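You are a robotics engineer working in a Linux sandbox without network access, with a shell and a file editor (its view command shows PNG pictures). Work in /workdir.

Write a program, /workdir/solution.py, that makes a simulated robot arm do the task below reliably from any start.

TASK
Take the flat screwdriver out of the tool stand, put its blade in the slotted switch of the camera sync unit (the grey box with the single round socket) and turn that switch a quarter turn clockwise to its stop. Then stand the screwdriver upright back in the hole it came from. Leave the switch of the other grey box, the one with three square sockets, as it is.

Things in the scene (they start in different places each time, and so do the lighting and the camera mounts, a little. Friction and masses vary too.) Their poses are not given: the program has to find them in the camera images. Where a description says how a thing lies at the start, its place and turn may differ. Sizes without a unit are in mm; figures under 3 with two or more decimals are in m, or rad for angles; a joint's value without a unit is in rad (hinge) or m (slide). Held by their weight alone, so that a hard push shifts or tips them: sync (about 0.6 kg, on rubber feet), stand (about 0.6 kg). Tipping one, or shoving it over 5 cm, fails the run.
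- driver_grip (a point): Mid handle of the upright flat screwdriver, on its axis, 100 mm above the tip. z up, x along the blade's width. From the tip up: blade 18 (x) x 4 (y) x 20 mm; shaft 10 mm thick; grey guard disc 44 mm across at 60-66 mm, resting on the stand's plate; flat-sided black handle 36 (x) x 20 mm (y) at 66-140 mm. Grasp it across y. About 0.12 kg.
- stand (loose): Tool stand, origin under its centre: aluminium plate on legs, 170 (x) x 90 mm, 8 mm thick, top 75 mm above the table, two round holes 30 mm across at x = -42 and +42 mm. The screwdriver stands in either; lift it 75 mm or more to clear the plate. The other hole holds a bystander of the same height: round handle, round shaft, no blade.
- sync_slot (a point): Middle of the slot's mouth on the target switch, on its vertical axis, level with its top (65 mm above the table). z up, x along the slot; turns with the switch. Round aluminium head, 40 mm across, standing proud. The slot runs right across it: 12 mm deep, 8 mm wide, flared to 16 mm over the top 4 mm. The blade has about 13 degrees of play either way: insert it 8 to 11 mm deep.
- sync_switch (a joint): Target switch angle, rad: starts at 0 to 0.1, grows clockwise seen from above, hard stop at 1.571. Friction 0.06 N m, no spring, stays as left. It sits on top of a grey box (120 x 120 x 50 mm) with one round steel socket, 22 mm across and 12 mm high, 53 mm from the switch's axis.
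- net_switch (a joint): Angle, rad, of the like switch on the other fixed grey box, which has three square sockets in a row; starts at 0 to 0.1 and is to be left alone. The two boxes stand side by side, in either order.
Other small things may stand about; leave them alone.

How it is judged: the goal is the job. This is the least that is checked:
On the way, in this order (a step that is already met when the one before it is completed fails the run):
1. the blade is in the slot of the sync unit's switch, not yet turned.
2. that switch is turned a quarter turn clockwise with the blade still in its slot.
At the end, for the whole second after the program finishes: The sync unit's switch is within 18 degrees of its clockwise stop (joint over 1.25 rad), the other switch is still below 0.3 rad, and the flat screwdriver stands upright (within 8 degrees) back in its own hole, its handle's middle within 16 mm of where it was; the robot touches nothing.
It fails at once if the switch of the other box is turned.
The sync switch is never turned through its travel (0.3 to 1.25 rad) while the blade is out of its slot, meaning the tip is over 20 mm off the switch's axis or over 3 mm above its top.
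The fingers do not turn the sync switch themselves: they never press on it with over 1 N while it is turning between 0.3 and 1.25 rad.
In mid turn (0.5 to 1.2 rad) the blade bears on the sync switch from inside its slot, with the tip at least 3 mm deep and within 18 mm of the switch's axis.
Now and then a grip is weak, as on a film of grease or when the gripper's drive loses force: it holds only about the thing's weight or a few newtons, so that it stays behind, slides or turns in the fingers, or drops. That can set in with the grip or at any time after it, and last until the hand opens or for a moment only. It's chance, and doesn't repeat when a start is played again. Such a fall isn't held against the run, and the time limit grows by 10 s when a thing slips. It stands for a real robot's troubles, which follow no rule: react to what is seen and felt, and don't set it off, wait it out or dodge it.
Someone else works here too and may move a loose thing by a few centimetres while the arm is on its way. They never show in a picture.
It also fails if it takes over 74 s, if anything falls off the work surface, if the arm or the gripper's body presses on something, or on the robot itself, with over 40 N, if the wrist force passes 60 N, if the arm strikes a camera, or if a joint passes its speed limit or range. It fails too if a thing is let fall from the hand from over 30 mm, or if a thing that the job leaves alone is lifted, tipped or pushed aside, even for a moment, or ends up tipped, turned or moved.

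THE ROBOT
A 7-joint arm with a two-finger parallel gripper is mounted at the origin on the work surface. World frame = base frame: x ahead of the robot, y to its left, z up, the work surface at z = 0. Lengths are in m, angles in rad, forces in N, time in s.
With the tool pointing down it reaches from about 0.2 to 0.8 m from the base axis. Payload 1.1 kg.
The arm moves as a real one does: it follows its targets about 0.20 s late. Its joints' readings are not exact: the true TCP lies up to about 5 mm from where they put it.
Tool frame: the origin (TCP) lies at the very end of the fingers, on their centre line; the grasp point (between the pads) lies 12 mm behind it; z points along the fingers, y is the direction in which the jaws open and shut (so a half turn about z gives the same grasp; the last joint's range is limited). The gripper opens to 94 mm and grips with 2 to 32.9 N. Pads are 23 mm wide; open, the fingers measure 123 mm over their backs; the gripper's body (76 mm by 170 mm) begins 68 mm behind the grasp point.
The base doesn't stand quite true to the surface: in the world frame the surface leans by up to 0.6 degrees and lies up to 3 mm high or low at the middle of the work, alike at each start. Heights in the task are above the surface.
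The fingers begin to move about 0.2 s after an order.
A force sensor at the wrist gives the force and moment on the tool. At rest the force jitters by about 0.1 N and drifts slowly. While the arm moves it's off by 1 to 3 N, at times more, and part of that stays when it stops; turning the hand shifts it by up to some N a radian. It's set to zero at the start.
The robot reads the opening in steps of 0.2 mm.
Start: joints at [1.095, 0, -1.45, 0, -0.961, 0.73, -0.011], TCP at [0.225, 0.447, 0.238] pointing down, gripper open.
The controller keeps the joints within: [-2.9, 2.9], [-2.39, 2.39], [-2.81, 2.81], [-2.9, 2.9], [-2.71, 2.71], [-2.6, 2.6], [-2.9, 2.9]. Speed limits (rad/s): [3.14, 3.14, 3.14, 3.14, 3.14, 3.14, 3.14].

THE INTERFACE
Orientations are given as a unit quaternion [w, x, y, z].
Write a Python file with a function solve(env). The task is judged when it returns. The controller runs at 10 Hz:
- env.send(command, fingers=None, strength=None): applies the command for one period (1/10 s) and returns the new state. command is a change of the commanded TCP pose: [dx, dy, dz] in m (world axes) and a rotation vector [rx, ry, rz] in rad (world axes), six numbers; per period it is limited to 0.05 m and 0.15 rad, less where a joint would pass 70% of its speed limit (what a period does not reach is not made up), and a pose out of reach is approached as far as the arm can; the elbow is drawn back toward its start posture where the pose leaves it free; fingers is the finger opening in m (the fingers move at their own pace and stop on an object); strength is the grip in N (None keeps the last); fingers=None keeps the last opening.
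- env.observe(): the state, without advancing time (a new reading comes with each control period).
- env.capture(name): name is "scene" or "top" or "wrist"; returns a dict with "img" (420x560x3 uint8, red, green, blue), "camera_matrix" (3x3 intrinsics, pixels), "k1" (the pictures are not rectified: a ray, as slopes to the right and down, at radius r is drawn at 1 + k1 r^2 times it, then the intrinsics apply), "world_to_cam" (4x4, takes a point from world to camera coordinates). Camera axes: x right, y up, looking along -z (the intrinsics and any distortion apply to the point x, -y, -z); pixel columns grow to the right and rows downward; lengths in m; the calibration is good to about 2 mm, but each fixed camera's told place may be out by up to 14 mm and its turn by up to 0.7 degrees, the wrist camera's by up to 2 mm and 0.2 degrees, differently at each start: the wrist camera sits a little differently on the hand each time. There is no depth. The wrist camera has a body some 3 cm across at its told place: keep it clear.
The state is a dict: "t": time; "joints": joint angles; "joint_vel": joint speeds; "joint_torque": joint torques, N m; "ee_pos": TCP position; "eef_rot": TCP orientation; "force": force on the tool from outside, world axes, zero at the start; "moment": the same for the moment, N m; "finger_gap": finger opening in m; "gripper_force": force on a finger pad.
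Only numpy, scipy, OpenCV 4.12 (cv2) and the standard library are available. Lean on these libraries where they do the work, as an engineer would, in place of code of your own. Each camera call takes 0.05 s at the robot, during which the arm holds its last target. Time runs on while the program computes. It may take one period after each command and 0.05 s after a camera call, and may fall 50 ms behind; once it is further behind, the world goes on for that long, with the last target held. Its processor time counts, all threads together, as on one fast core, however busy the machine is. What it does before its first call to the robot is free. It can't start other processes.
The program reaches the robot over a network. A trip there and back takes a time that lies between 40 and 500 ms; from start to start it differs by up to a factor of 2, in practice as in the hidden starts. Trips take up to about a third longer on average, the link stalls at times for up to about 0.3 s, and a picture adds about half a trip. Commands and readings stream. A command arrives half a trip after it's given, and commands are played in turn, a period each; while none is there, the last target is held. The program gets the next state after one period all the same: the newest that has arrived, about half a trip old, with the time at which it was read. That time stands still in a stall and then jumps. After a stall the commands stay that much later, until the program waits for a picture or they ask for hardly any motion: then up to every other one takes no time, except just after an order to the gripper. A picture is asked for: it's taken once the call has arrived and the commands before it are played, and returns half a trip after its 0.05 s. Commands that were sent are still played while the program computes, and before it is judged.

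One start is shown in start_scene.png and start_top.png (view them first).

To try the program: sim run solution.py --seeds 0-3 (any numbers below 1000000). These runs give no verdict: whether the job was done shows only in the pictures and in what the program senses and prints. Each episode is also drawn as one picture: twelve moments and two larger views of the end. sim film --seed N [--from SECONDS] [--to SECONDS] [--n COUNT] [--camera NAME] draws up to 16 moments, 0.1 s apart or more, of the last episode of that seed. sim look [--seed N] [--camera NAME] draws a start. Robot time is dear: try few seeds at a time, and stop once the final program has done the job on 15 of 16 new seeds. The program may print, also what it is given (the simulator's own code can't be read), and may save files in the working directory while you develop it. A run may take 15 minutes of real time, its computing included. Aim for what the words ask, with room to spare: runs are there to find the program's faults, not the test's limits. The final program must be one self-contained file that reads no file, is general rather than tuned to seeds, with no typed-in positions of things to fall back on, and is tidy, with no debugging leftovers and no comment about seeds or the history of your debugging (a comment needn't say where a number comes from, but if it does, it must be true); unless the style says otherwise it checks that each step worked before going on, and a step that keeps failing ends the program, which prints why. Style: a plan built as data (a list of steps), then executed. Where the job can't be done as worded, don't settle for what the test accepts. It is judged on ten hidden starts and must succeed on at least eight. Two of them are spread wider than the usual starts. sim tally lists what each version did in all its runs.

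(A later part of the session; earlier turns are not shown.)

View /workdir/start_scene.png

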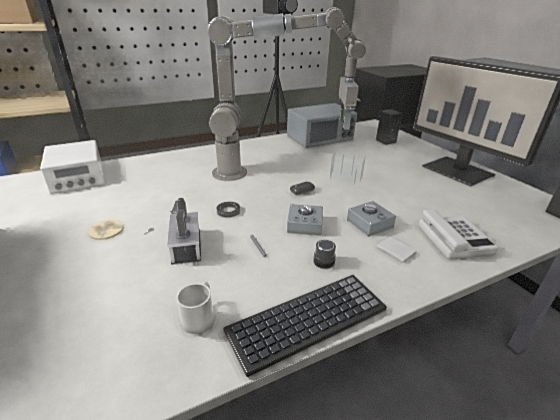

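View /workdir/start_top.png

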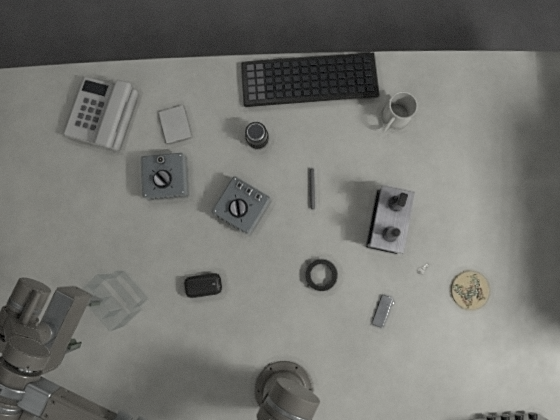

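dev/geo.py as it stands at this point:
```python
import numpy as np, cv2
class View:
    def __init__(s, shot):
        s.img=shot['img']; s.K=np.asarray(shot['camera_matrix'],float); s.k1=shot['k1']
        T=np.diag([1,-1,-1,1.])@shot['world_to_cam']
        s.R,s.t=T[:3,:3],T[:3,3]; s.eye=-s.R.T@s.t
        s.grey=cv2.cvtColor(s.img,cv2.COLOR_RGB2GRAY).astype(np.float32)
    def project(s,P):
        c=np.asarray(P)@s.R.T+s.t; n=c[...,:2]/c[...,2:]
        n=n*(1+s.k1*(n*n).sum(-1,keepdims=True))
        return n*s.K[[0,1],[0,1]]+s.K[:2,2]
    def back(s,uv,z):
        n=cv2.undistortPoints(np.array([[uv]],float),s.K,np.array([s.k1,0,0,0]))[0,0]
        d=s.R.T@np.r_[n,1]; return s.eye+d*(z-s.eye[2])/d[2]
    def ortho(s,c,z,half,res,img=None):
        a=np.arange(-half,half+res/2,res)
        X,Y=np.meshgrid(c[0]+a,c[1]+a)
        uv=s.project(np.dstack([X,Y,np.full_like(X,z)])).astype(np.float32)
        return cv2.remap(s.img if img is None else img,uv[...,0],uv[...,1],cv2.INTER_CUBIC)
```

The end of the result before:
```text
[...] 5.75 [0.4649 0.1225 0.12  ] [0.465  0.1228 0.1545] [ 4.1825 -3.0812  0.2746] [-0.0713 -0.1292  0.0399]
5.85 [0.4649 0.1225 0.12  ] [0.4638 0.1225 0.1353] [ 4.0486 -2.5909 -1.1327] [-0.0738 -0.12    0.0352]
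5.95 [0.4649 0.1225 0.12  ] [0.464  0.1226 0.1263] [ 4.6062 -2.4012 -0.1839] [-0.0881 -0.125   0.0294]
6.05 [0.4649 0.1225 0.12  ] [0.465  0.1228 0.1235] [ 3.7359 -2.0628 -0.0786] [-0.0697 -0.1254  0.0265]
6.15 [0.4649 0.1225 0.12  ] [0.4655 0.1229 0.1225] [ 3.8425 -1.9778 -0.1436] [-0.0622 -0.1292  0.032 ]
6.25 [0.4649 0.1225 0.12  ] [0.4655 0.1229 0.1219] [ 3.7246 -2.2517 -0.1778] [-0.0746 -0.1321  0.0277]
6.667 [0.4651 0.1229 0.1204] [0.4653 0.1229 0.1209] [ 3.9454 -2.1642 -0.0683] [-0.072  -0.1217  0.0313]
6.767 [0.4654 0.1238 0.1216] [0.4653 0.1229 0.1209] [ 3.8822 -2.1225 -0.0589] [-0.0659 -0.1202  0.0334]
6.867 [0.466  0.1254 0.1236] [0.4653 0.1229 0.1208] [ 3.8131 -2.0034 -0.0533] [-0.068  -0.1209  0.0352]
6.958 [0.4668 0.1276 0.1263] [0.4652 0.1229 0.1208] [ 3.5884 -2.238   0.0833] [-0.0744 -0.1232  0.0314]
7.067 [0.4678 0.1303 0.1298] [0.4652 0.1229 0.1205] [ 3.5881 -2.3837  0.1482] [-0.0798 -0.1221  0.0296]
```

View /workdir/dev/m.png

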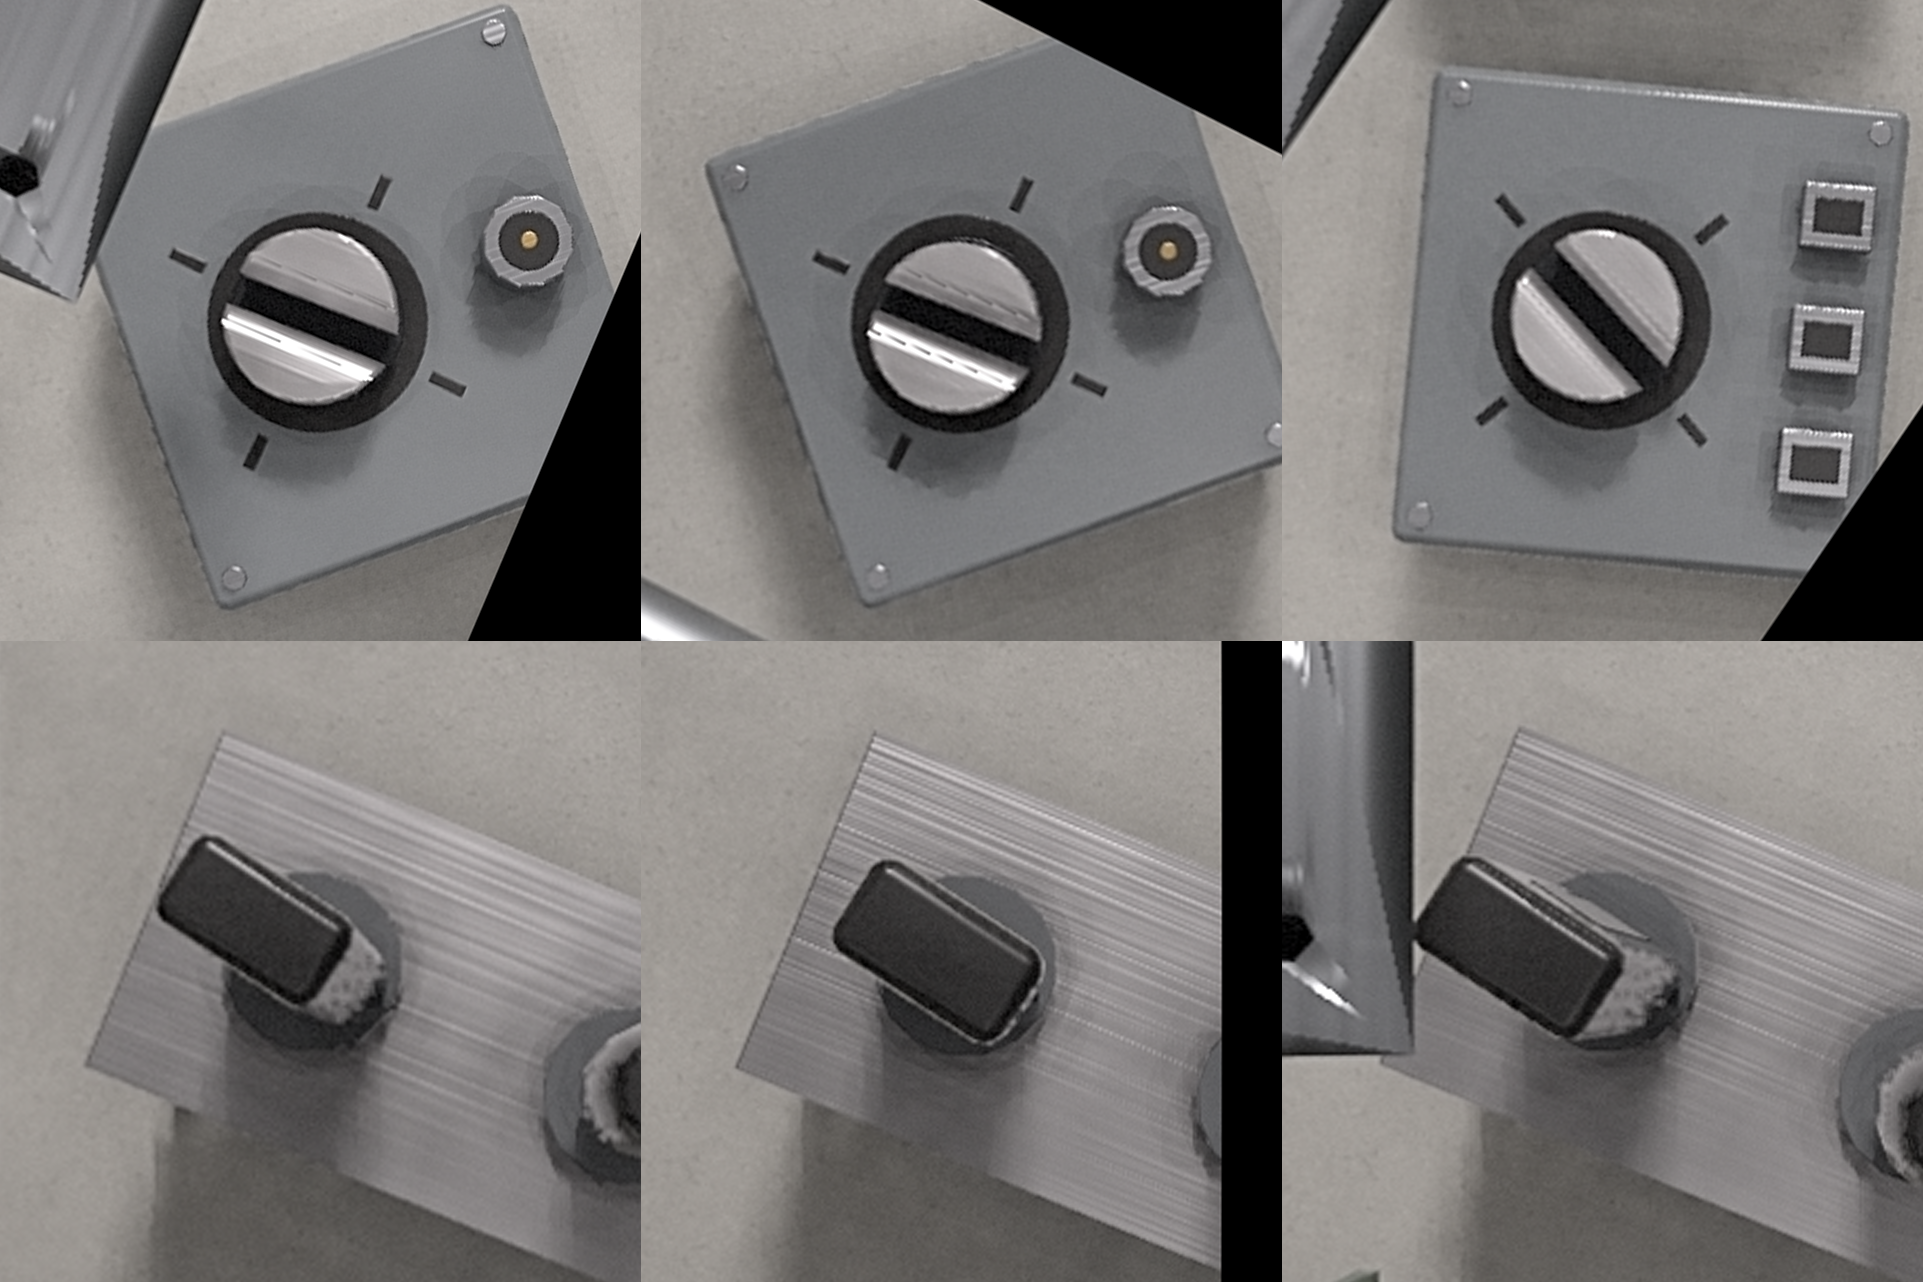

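```bash
cd /workdir; cat > dev/p2.py <<'E'
import numpy as np, pickle, time
from scipy.spatial.transform import Rotation as Rot
np.set_printoptions(precision=4,suppress=True,linewidth=160)
def down(phi):
    x=-np.array([np.cos(phi),np.sin(phi),0]); z=np.array([0,0,-1.])
    return Rot.from_matrix(np.c_[x,np.cross(z,x),z])
def solve(env):
    s=env.observe(); log=[]; shots=[]
    P=[s['ee_pos'].copy(),Rot.from_quat(s['eef_rot'],scalar_first=True)]
    def send(c,**k):
        s=env.send(c,**k); log.append((P[0].copy(),P[1].as_rotvec(),s)); return s
    def move(p,phi,v=.3,w=1.0,wait=7):
        p=np.array(p); R=down(phi); d=p-P[0]; r=(R*P[1].inv()).as_rotvec()
        n=int(max(np.linalg.norm(d)/v*15,np.linalg.norm(r)/w*15,2))
        u=np.diff((1-np.cos(np.linspace(0,np.pi,n+1)))/2)
        for w in u:
            P[0]=P[0]+d*w; P[1]=Rot.from_rotvec(r*w)*P[1]; send(np.r_[d*w,r*w])
        for i in range(wait): s=send(np.zeros(6))
        print(round(s['t'],1),p,s['ee_pos']-p,s['force'],s['moment'],s['finger_gap'],s['gripper_force'])
        return s
    def shot(n='wrist'):
        c=env.capture(n); shots.append((c,env.observe()))
    def cam(xy,phi,z,back):
        move([xy[0]-back*np.cos(phi),xy[1]-back*np.sin(phi),z],phi); shot()
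    def grip(f,n=12):
        for i in range(n): s=send(np.zeros(6),fingers=f,strength=32); print('  ',s['finger_gap'],s['gripper_force'],s['force'])
    sy=(.506,.1407); dr=(.558,-.3534); a=.57; b=.39
    move([.45,.1,.28],.5,wait=1)
    send(np.zeros(6),fingers=.05)
    cam(dr,a,.22,.04); cam(dr,a,.175,0); cam(dr,a,.097,0)
    grip(0); shot()
    move([*dr,.11],a,.05); shot()
    move([*dr,.2],a,.1); shot()
    cam(dr,a,.2,.055); shot('scene')
    cam(sy,b,.2,.05); cam(sy,b,.16,0)
    s=move([*sy,.150],b,.03); f0=s['force'][2]
    for z in np.arange(.144,.126,-.002):
        s=move([*sy,z],b,.03,wait=6)
        if s['force'][2]-f0>3: break
    z+=.004
    move([*sy,z],b,.03); shot()
    for k in range(1,8):
        s=move([*sy,z],b-k*.25,w=.6,wait=5)
    shot()
    move([*sy,z],b-1.55); move([*sy,.2],b-1.55,.1); cam(sy,b-1.55,.2,.05)
    cam(dr,a,.2,.05); cam(dr,a,.17,0); move([*dr,.1],a,.05); grip(.05); cam(dr,a,.2,0); cam(dr,a,.2,.05)
    pickle.dump((log,shots),open('/workdir/dev/p2.pkl','wb'))
E
sim run dev/p2.py --seeds 0; cd dev;  python3 -c "
import cv2,numpy as np,pickle
log,sh=pickle.load(open('p2.pkl','rb'))
ims=[c['img'][...,::-1] for c,s in sh]
print(len(ims)); ims+=[ims[0]*0]*4
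cv2.imwrite('m.png',np.vstack([np.hstack(ims[i*4:i*4+4]) for i in range(4)]))
"
```

View /workdir/dev/m.png

```text
seed 0: ran (51.82 s)
  peaks (forces smoothed over 0.04 s; joint_speed as a share of its limit): {'wrist_N': 6.58, 'joint_speed': 0.5}
  printed:
    2.0 [0.45 0.1  0.28] [-0.0151  0.0166 -0.0018] [ 3.1848 -1.944  -0.0429] [-0.07   -0.0992  0.0242] 0.09392 0.0
    5.2 [ 0.5243 -0.375   0.22  ] [0.0002 0.0006 0.0011] [ 2.8903 -1.5719  0.0064] [-0.048  -0.0873  0.0178] 0.050080000000000006 0.0
    6.5 [ 0.558  -0.3534  0.175 ] [0.0003 0.0001 0.0014] [ 2.8894 -1.5416 -0.0084] [-0.0459 -0.0884  0.0214] 0.050080000000000006 0.0
    7.8 [ 0.558  -0.3534  0.097 ] [0.0007 0.0001 0.0019] [ 3.2266 -1.0909 -0.0155] [-0.0431 -0.0974  0.0223] 0.050080000000000006 0.0
       0.049920000000000006 0.0 [ 3.0574 -1.1681  0.1037]
       0.050080000000000006 0.0 [ 2.9158 -1.4681  0.5455]
       0.050080000000000006 0.0 [ 2.8683 -1.3703  0.2305]
       0.04848 0.0 [ 3.0782 -1.4     0.2606]
       0.0328 0.0 [ 2.9158 -1.7358  0.1849]
       0.01984 31.99676513671875 [ 2.8221 -1.5363 -0.152 ]
       0.01984 31.997156739234924 [ 3.4434 -1.6824 -0.1236]
       0.01984 31.99797749519348 [ 3.5001 -1.8151  1.1449]
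       0.01984 31.998769640922546 [ 3.4233 -1.7794  2.3956]
       0.01984 31.999370455741882 [ 3.6988 -1.8624  2.7777]
       0.01984 32.0007848739624 [ 3.7249 -2.0476  3.2255]
       0.01984 32.0010906457901 [ 4.0471 -2.0779  3.8465]
    10.7 [ 0.558  -0.3534  0.11  ] [-0.0001  0.0006 -0.0003] [ 3.277  -1.6267 -0.848 ] [-0.0596 -0.0997  0.0215] 0.01984 31.99668824672699
    13.0 [ 0.558  -0.3534  0.2   ] [-0.0001  0.0006  0.0005] [ 3.3657 -1.3913 -1.0592] [-0.052  -0.1079  0.0263] 0.01984 31.99672758579254
    14.2 [ 0.5117 -0.3831  0.2   ] [0.0007 0.0004 0.0009] [ 3.0171 -1.0758 -1.0843] [-0.0501 -0.0911  0.0176] 0.01984 31.99658453464508
    17.9 [0.4598 0.1217 0.2   ] [-0.0002  0.0007  0.0006] [ 3.6846 -1.8529 -1.1089] [-0.0804 -0.1175  0.0321] 0.01984 31.99662208557129
    19.3 [0.506  0.1407 0.16  ] [0.     0.0003 0.0018] [ 3.6118 -2.0998 -1.2985] [-0.0733 -0.1205  0.0278] 0.01984 31.996479034423828
    20.8 [0.506  0.1407 0.15  ] [0.0004 0.0004 0.001 ] [ 4.0447 -2.3241 -1.0423] [-0.0736 -0.1341  0.0359] 0.01984 31.996854543685913
    21.7 [0.506  0.1407 0.144 ] [0.0003 0.0004 0.0008] [ 4.0334 -2.0116 -1.3431] [-0.0636 -0.1334  0.0421] 0.01984 31.997090578079224
    22.5 [0.506  0.1407 0.142 ] [0.0002 0.0004 0.0006] [ 4.0035 -1.9383 -1.1793] [-0.0725 -0.122   0.0334] 0.01984 31.9964861869812
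    23.3 [0.506  0.1407 0.14  ] [0.0002 0.0004 0.0006] [ 3.6757 -2.1761 -1.0448] [-0.0734 -0.1207  0.0246] 0.01984 31.996620297431946
    24.1 [0.506  0.1407 0.138 ] [ 0.0002 -0.      0.0005] [ 3.984  -2.2171 -1.5324] [-0.0654 -0.1218  0.0346] 0.01984 31.996883153915405
    24.9 [0.506  0.1407 0.136 ] [0.0003 0.     0.0008] [ 3.4167 -1.9201 -1.2226] [-0.0672 -0.1097  0.0364] 0.01984 31.99647545814514
    25.7 [0.506  0.1407 0.134 ] [0.0004 0.     0.0014] [ 3.0987 -2.4011  4.0786] [-0.1048  0.0602  0.033 ] 0.01984 31.996686458587646
    26.6 [0.506  0.1407 0.138 ] [-0.001   0.0002 -0.0023] [ 3.4391 -2.5197 -1.2805] [-0.0842 -0.1     0.039 ] 0.01984 31.996845602989197
    28.0 [0.506  0.1407 0.138 ] [-0.0001  0.0011  0.0005] [ 4.4964 -2.5326 -0.8225] [ 0.1383 -0.0904  0.0532] 0.01984 31.997907757759094
    29.1 [0.506  0.1407 0.138 ] [-0.0001  0.0011  0.0007] [ 5.2658 -3.5058 -2.3521] [ 0.3424 -0.1279  0.1215] 0.01984 32.002145648002625
    30.1 [0.506  0.1407 0.138 ] [0.0001 0.0008 0.0009] [ 4.812  -5.3213 -2.2484] [ 0.2099 -0.0984  0.1451] 0.01984 31.99936330318451
    31.3 [0.506  0.1407 0.138 ] [0.0004 0.0002 0.0015] [ 5.0836 -6.7283 -2.3336] [ 0.1981 -0.135   0.1503] 0.01984 31.999359726905823
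    32.4 [0.506  0.1407 0.138 ] [0.0003 0.0002 0.0015] [ 4.6062 -8.5526 -2.5388] [ 0.0526 -0.2664  0.16  ] 0.01984 31.998851895332336
    33.5 [0.506  0.1407 0.138 ] [0.0003 0.0002 0.0014] [  3.9921 -10.4333  -0.3351] [-0.1675 -0.3552  0.1771] 0.01984 31.998292207717896
    34.6 [0.506  0.1407 0.138 ] [0.0003 0.0002 0.0009] [  2.7249 -11.6827   0.6758] [-0.2897 -0.3258  0.1823] 0.01984 31.99845314025879
    35.9 [0.506  0.1407 0.138 ] [-0.0001  0.0001  0.0008] [  2.5793 -11.5448  -1.0956] [-0.3813 -0.0883  0.1193] 0.01984 31.996958255767822
    37.5 [0.506  0.1407 0.2   ] [0.     0.0007 0.0005] [  3.0128 -11.8396  -1.14  ] [-0.3925 -0.103   0.1161] 0.01984 31.996357440948486
    38.4 [0.486  0.1865 0.2   ] [0.0007 0.     0.0015] [  3.4069 -11.5557  -0.9285] [-0.3748 -0.1172  0.1191] 0.01984 31.99684739112854
    42.2 [ 0.5159 -0.3804  0.2   ] [0.     0.0008 0.0009] [ 3.2447 -1.487  -1.3697] [-0.0536 -0.084   0.0301] 0.01984 31.996901035308838
    43.4 [ 0.558  -0.3534  0.17  ] [0.     0.0002 0.0011] [ 3.0075 -1.0007 -1.2242] [-0.0409 -0.0895  0.028 ] 0.01984 31.99655592441559
    46.5 [ 0.558  -0.3534  0.1   ] [0.0004 0.0003 0.0009] [ 2.8726 -1.5157 -1.0904] [-0.0671 -0.0796  0.0304] 0.01984 31.996783018112183
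       0.01984 31.99683666229248 [ 3.0155 -1.411  -0.9639]
       0.01984 31.99669361114502 [ 2.8953 -1.3636 -1.0867]
       0.01984 31.99666678905487 [ 2.8732 -1.4563 -1.0333]
       0.01984 31.99678122997284 [ 2.9761 -1.4608 -0.9401]
       0.02944 0.0 [ 2.9274 -1.2167 -0.0609]
       0.04592 0.0 [ 2.9646 -1.4767  0.278 ]
       0.049440000000000005 0.0 [ 3.0357 -1.3273  0.2184]
       0.049920000000000006 0.0 [ 2.9313 -1.1595  0.1622]
       0.049920000000000006 0.0 [ 2.8869 -1.167   0.245 ]
       0.049920000000000006 0.0 [ 2.9996 -1.4093  0.2438]
       0.049920000000000006 0.0 [ 3.0772 -1.3814  0.0477]
       0.050080000000000006 0.0 [ 3.1258 -1.3854  0.048 ]
    48.9 [ 0.558  -0.3534  0.2   ] [-0.0002  0.0007 -0.001 ] [ 3.0414 -1.1379  0.0181] [-0.0368 -0.1022  0.0231] 0.050080000000000006 0.0
    50.1 [ 0.5159 -0.3804  0.2   ] [0.0007 0.0005 0.0009] [ 3.2993 -1.1751 -0.0077] [-0.0549 -0.1113  0.0293] 0.050080000000000006 0.0
seed 0 drawn, picture: /workdir/pics/film_4_0.png
1 run
17
```

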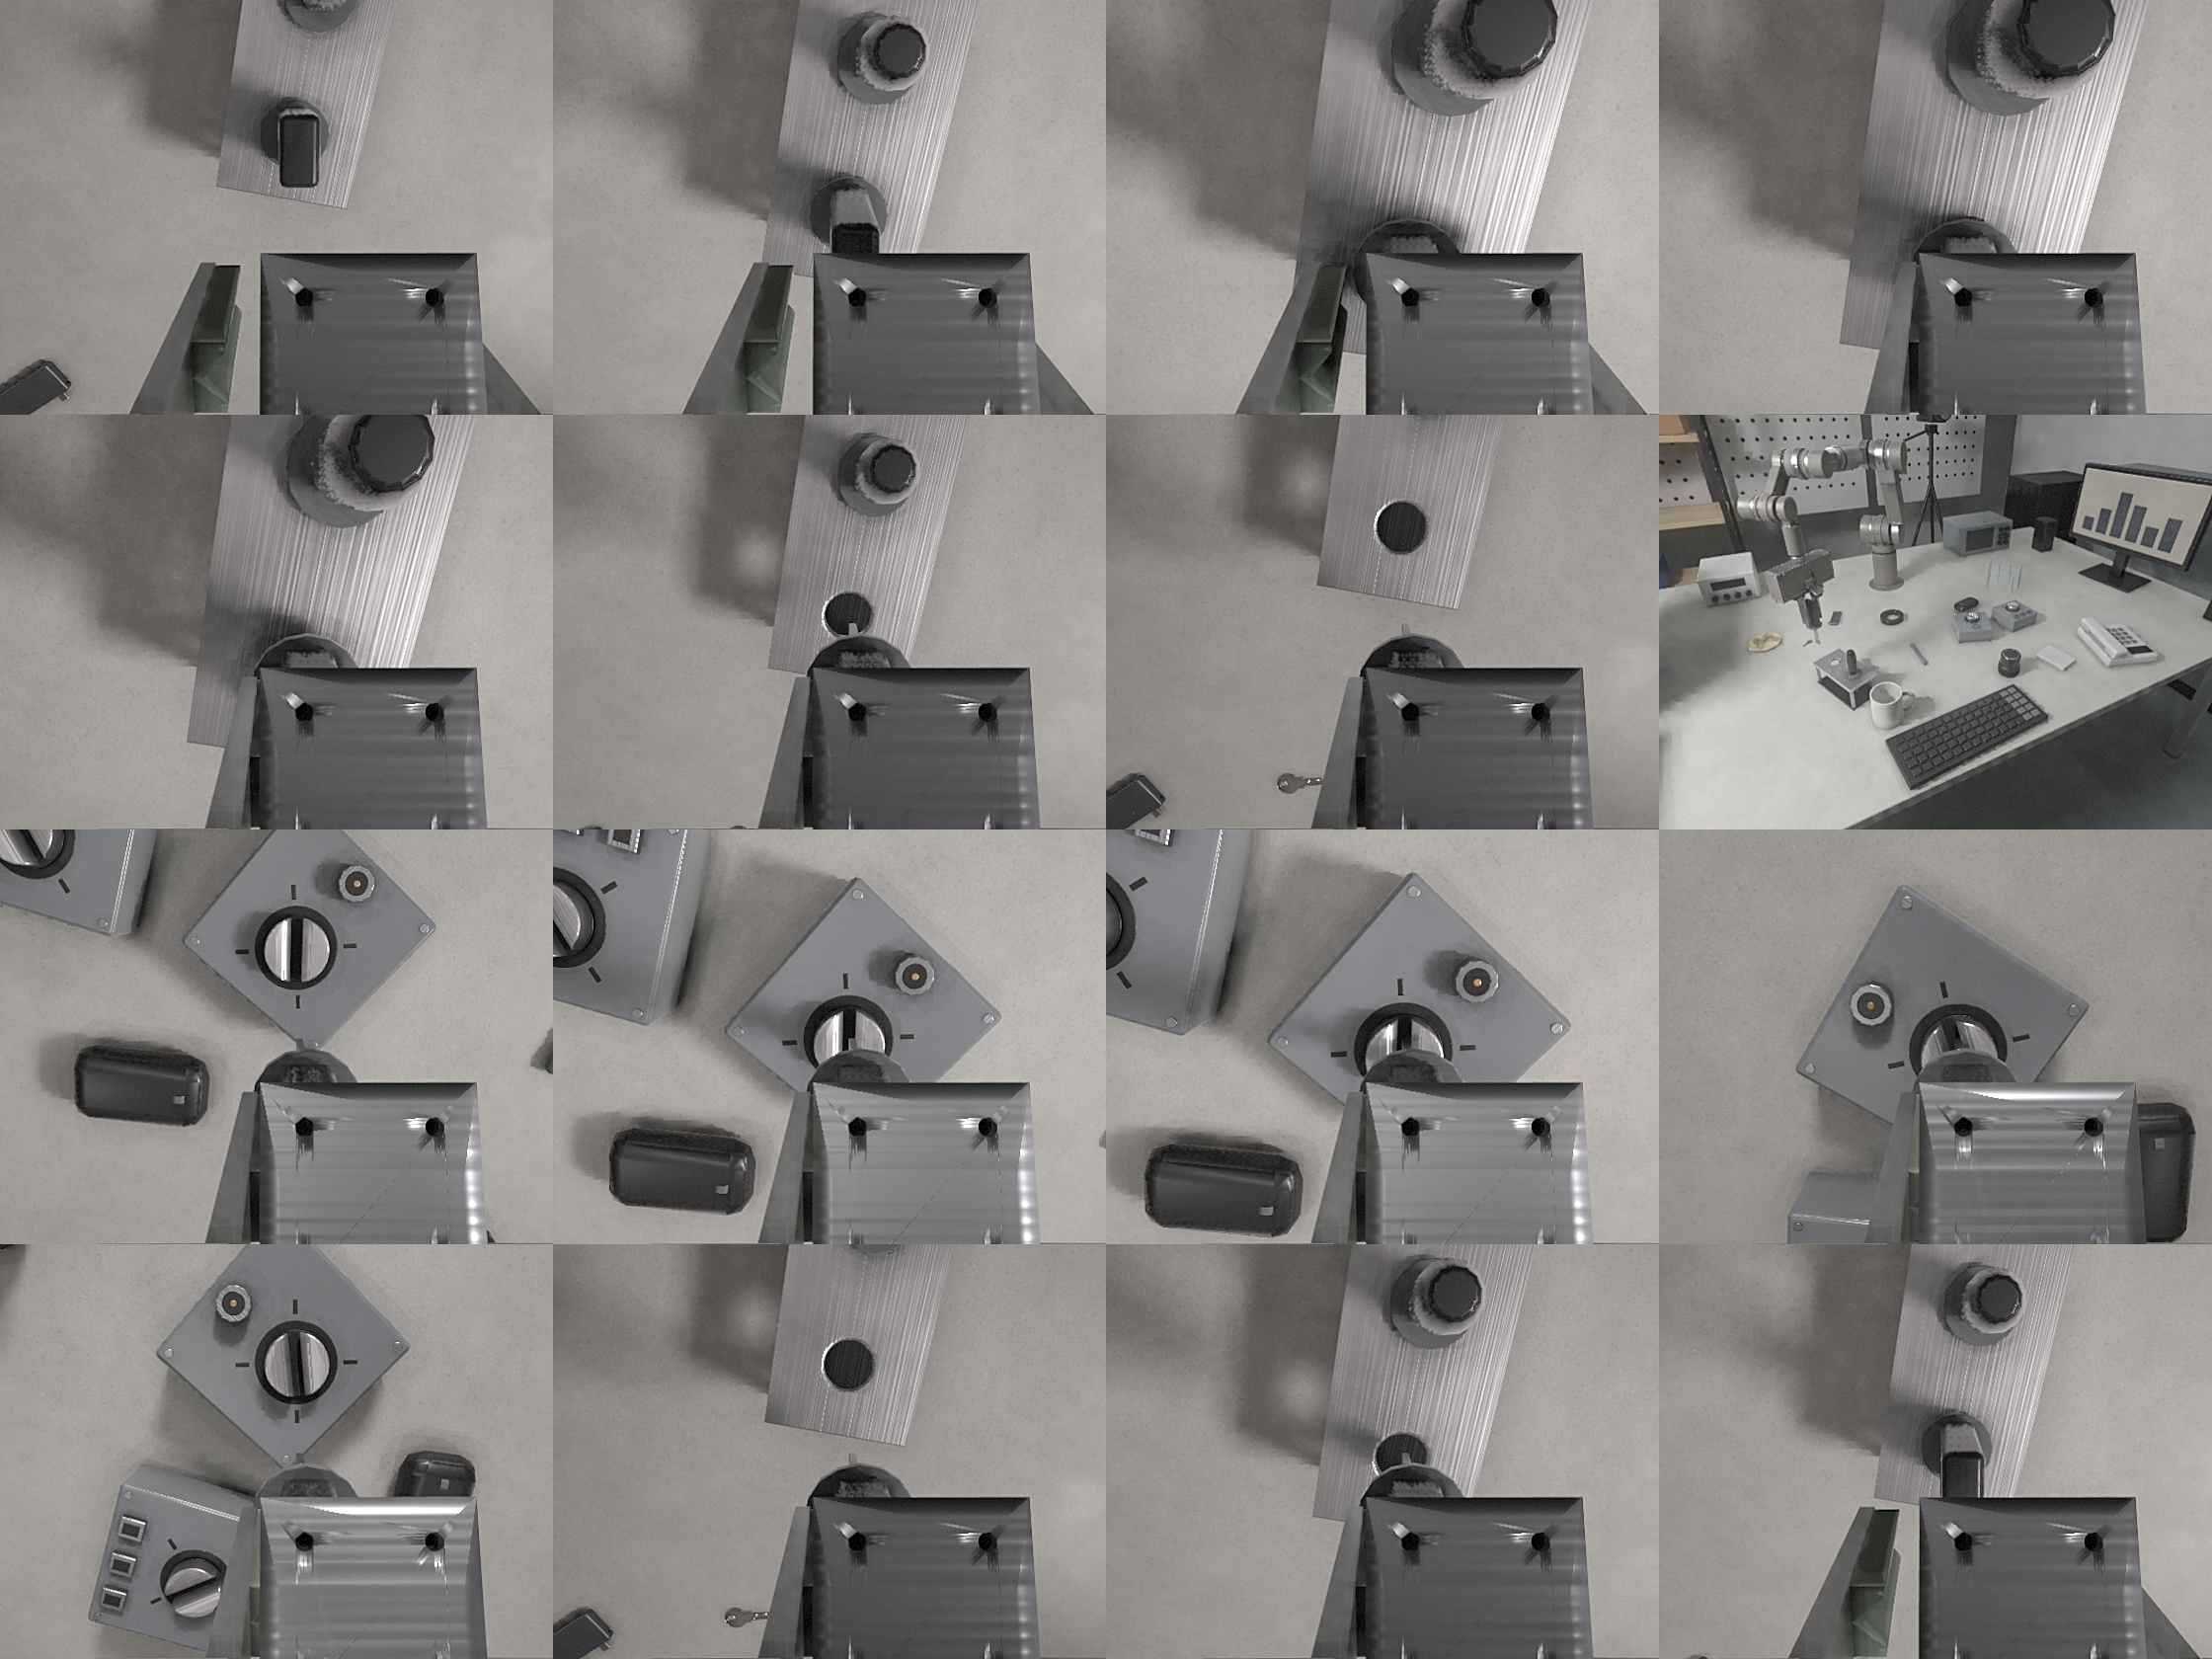

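```bash
cd /workdir/dev; python3 -c "
import cv2,numpy as np,pickle
from geo import *
from scipy.spatial.transform import Rotation as Rot
np.set_printoptions(precision=4,suppress=True,linewidth=160)
log,sh=pickle.load(open('p2.pkl','rb'))
ims=[cv2.resize(np.clip(sh[i][0]['img'][190:275,240:375,::-1]*1.5,0,255).astype('uint8'),None,fx=5,fy=5,interpolation=cv2.INTER_CUBIC) for i in (3,5,6,8,9,10,11,12,14)]
cv2.imwrite('m.png',np.vstack([np.hstack(ims[i*3:i*3+3]) for i in range(3)]))
for i in (0,3,8,12):
    c,s=sh[i]; T=np.eye(4); T[:3,:3]=Rot.from_quat(s['eef_rot'],scalar_first=True).as_matrix(); T[:3,3]=s['ee_pos']
    print(np.linalg.inv(c['world_to_cam']@T)[:3])
t0=None
for p,r,s in log:
    if 24.8<s['t']<27.5 : print(round(s['t'],2),p[2].round(4),s['ee_pos'],s['force'],s['moment'])
"
```

View /workdir/dev/m.png

```text
[[-0.0008 -0.962  -0.2732 -0.0756]
 [-1.      0.0008  0.      0.0104]
 [ 0.0002  0.2732 -0.962  -0.1525]]
[[-0.0007 -0.962  -0.2731 -0.0756]
 [-1.      0.0007  0.0001  0.0102]
 [ 0.0001  0.2731 -0.962  -0.1525]]
[[-0.0006 -0.9619 -0.2733 -0.0755]
 [-1.      0.0007 -0.0001  0.0103]
 [ 0.0002  0.2733 -0.9619 -0.1525]]
[[-0.0006 -0.962  -0.2732 -0.0757]
 [-1.      0.0007 -0.0002  0.0103]
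 [ 0.0004  0.2732 -0.962  -0.1526]]
24.82 0.136 [0.5064 0.1407 0.1373] [ 3.5996 -1.8712 -1.23  ] [-0.0594 -0.1179  0.0345]
24.93 0.136 [0.5063 0.1407 0.1368] [ 3.4167 -1.9201 -1.2226] [-0.0672 -0.1097  0.0364]
25.02 0.135 [0.5063 0.1407 0.1366] [ 3.8147 -2.1307 -1.2504] [-0.0598 -0.1294  0.039 ]
25.12 0.134 [0.5063 0.1407 0.1365] [ 3.6961 -2.1786 -1.1511] [-0.0715 -0.1149  0.0336]
25.23 0.134 [0.5063 0.1407 0.1365] [ 3.7495 -2.1438 -1.1945] [-0.0774 -0.1134  0.0287]
25.32 0.134 [0.5066 0.1408 0.1365] [ 3.486  -1.9837 -0.7558] [-0.07   -0.1172  0.0303]
25.43 0.134 [0.5064 0.1407 0.1357] [ 3.895  -2.1701 -1.4248] [-0.0711 -0.1206  0.0363]
25.52 0.134 [0.5064 0.1407 0.1354] [ 3.2663 -2.3664  3.7653] [-0.113   0.0483  0.0357]
25.62 0.134 [0.5064 0.1407 0.1354] [ 3.1357 -2.4505  3.9842] [-0.1138  0.0644  0.0382]
25.73 0.134 [0.5064 0.1407 0.1354] [ 3.0987 -2.4011  4.0786] [-0.1048  0.0602  0.033 ]
25.82 0.136 [0.5064 0.1407 0.1353] [ 2.7414 -2.494   4.0743] [-0.1279  0.1383  0.0362]
25.93 0.138 [0.5065 0.1408 0.1353] [ 2.9726 -2.4623  4.0927] [-0.125   0.0865  0.0374]
26.02 0.138 [0.5065 0.1408 0.1353] [ 2.8412 -2.3326  4.0165] [-0.1196  0.1051  0.0393]
26.12 0.138 [0.5065 0.1408 0.1353] [ 2.9757 -2.4029  3.9765] [-0.1232  0.0875  0.0346]
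26.23 0.138 [0.5065 0.1407 0.1354] [ 3.3716 -2.2928  3.6976] [-0.0981 -0.0554  0.036 ]
26.32 0.138 [0.5061 0.1409 0.1354] [ 4.3398 -2.4831  2.9739] [-0.1222 -0.3177  0.0338]
26.43 0.138 [0.5057 0.141  0.1354] [ 4.5057 -2.5265  2.9176] [-0.0677 -0.3353  0.0291]
26.52 0.138 [0.5053 0.1409 0.1355] [ 3.7616 -2.064  -0.6347] [-0.0807 -0.1416  0.036 ]
26.62 0.138 [0.505  0.1409 0.1357] [ 3.4391 -2.5197 -1.2805] [-0.0842 -0.1     0.039 ]
26.92 0.138 [0.5057 0.1411 0.1372] [ 3.7626 -2.513  -1.3459] [-0.088  -0.1258  0.035 ]
27.13 0.138 [0.5059 0.1411 0.1375] [ 3.8843 -2.5205 -1.359 ] [-0.084  -0.1142  0.0378]
27.23 0.138 [0.5059 0.1411 0.1376] [ 3.8332 -2.3443 -1.4484] [-0.0772 -0.1254  0.0336]
27.33 0.138 [0.5059 0.1411 0.1376] [ 3.9775 -2.2374 -1.5573] [-0.0897 -0.1227  0.0376]
27.43 0.138 [0.5059 0.1411 0.1376] [ 4.0674 -2.4968 -1.0009] [-0.08   -0.1332  0.0391]
```

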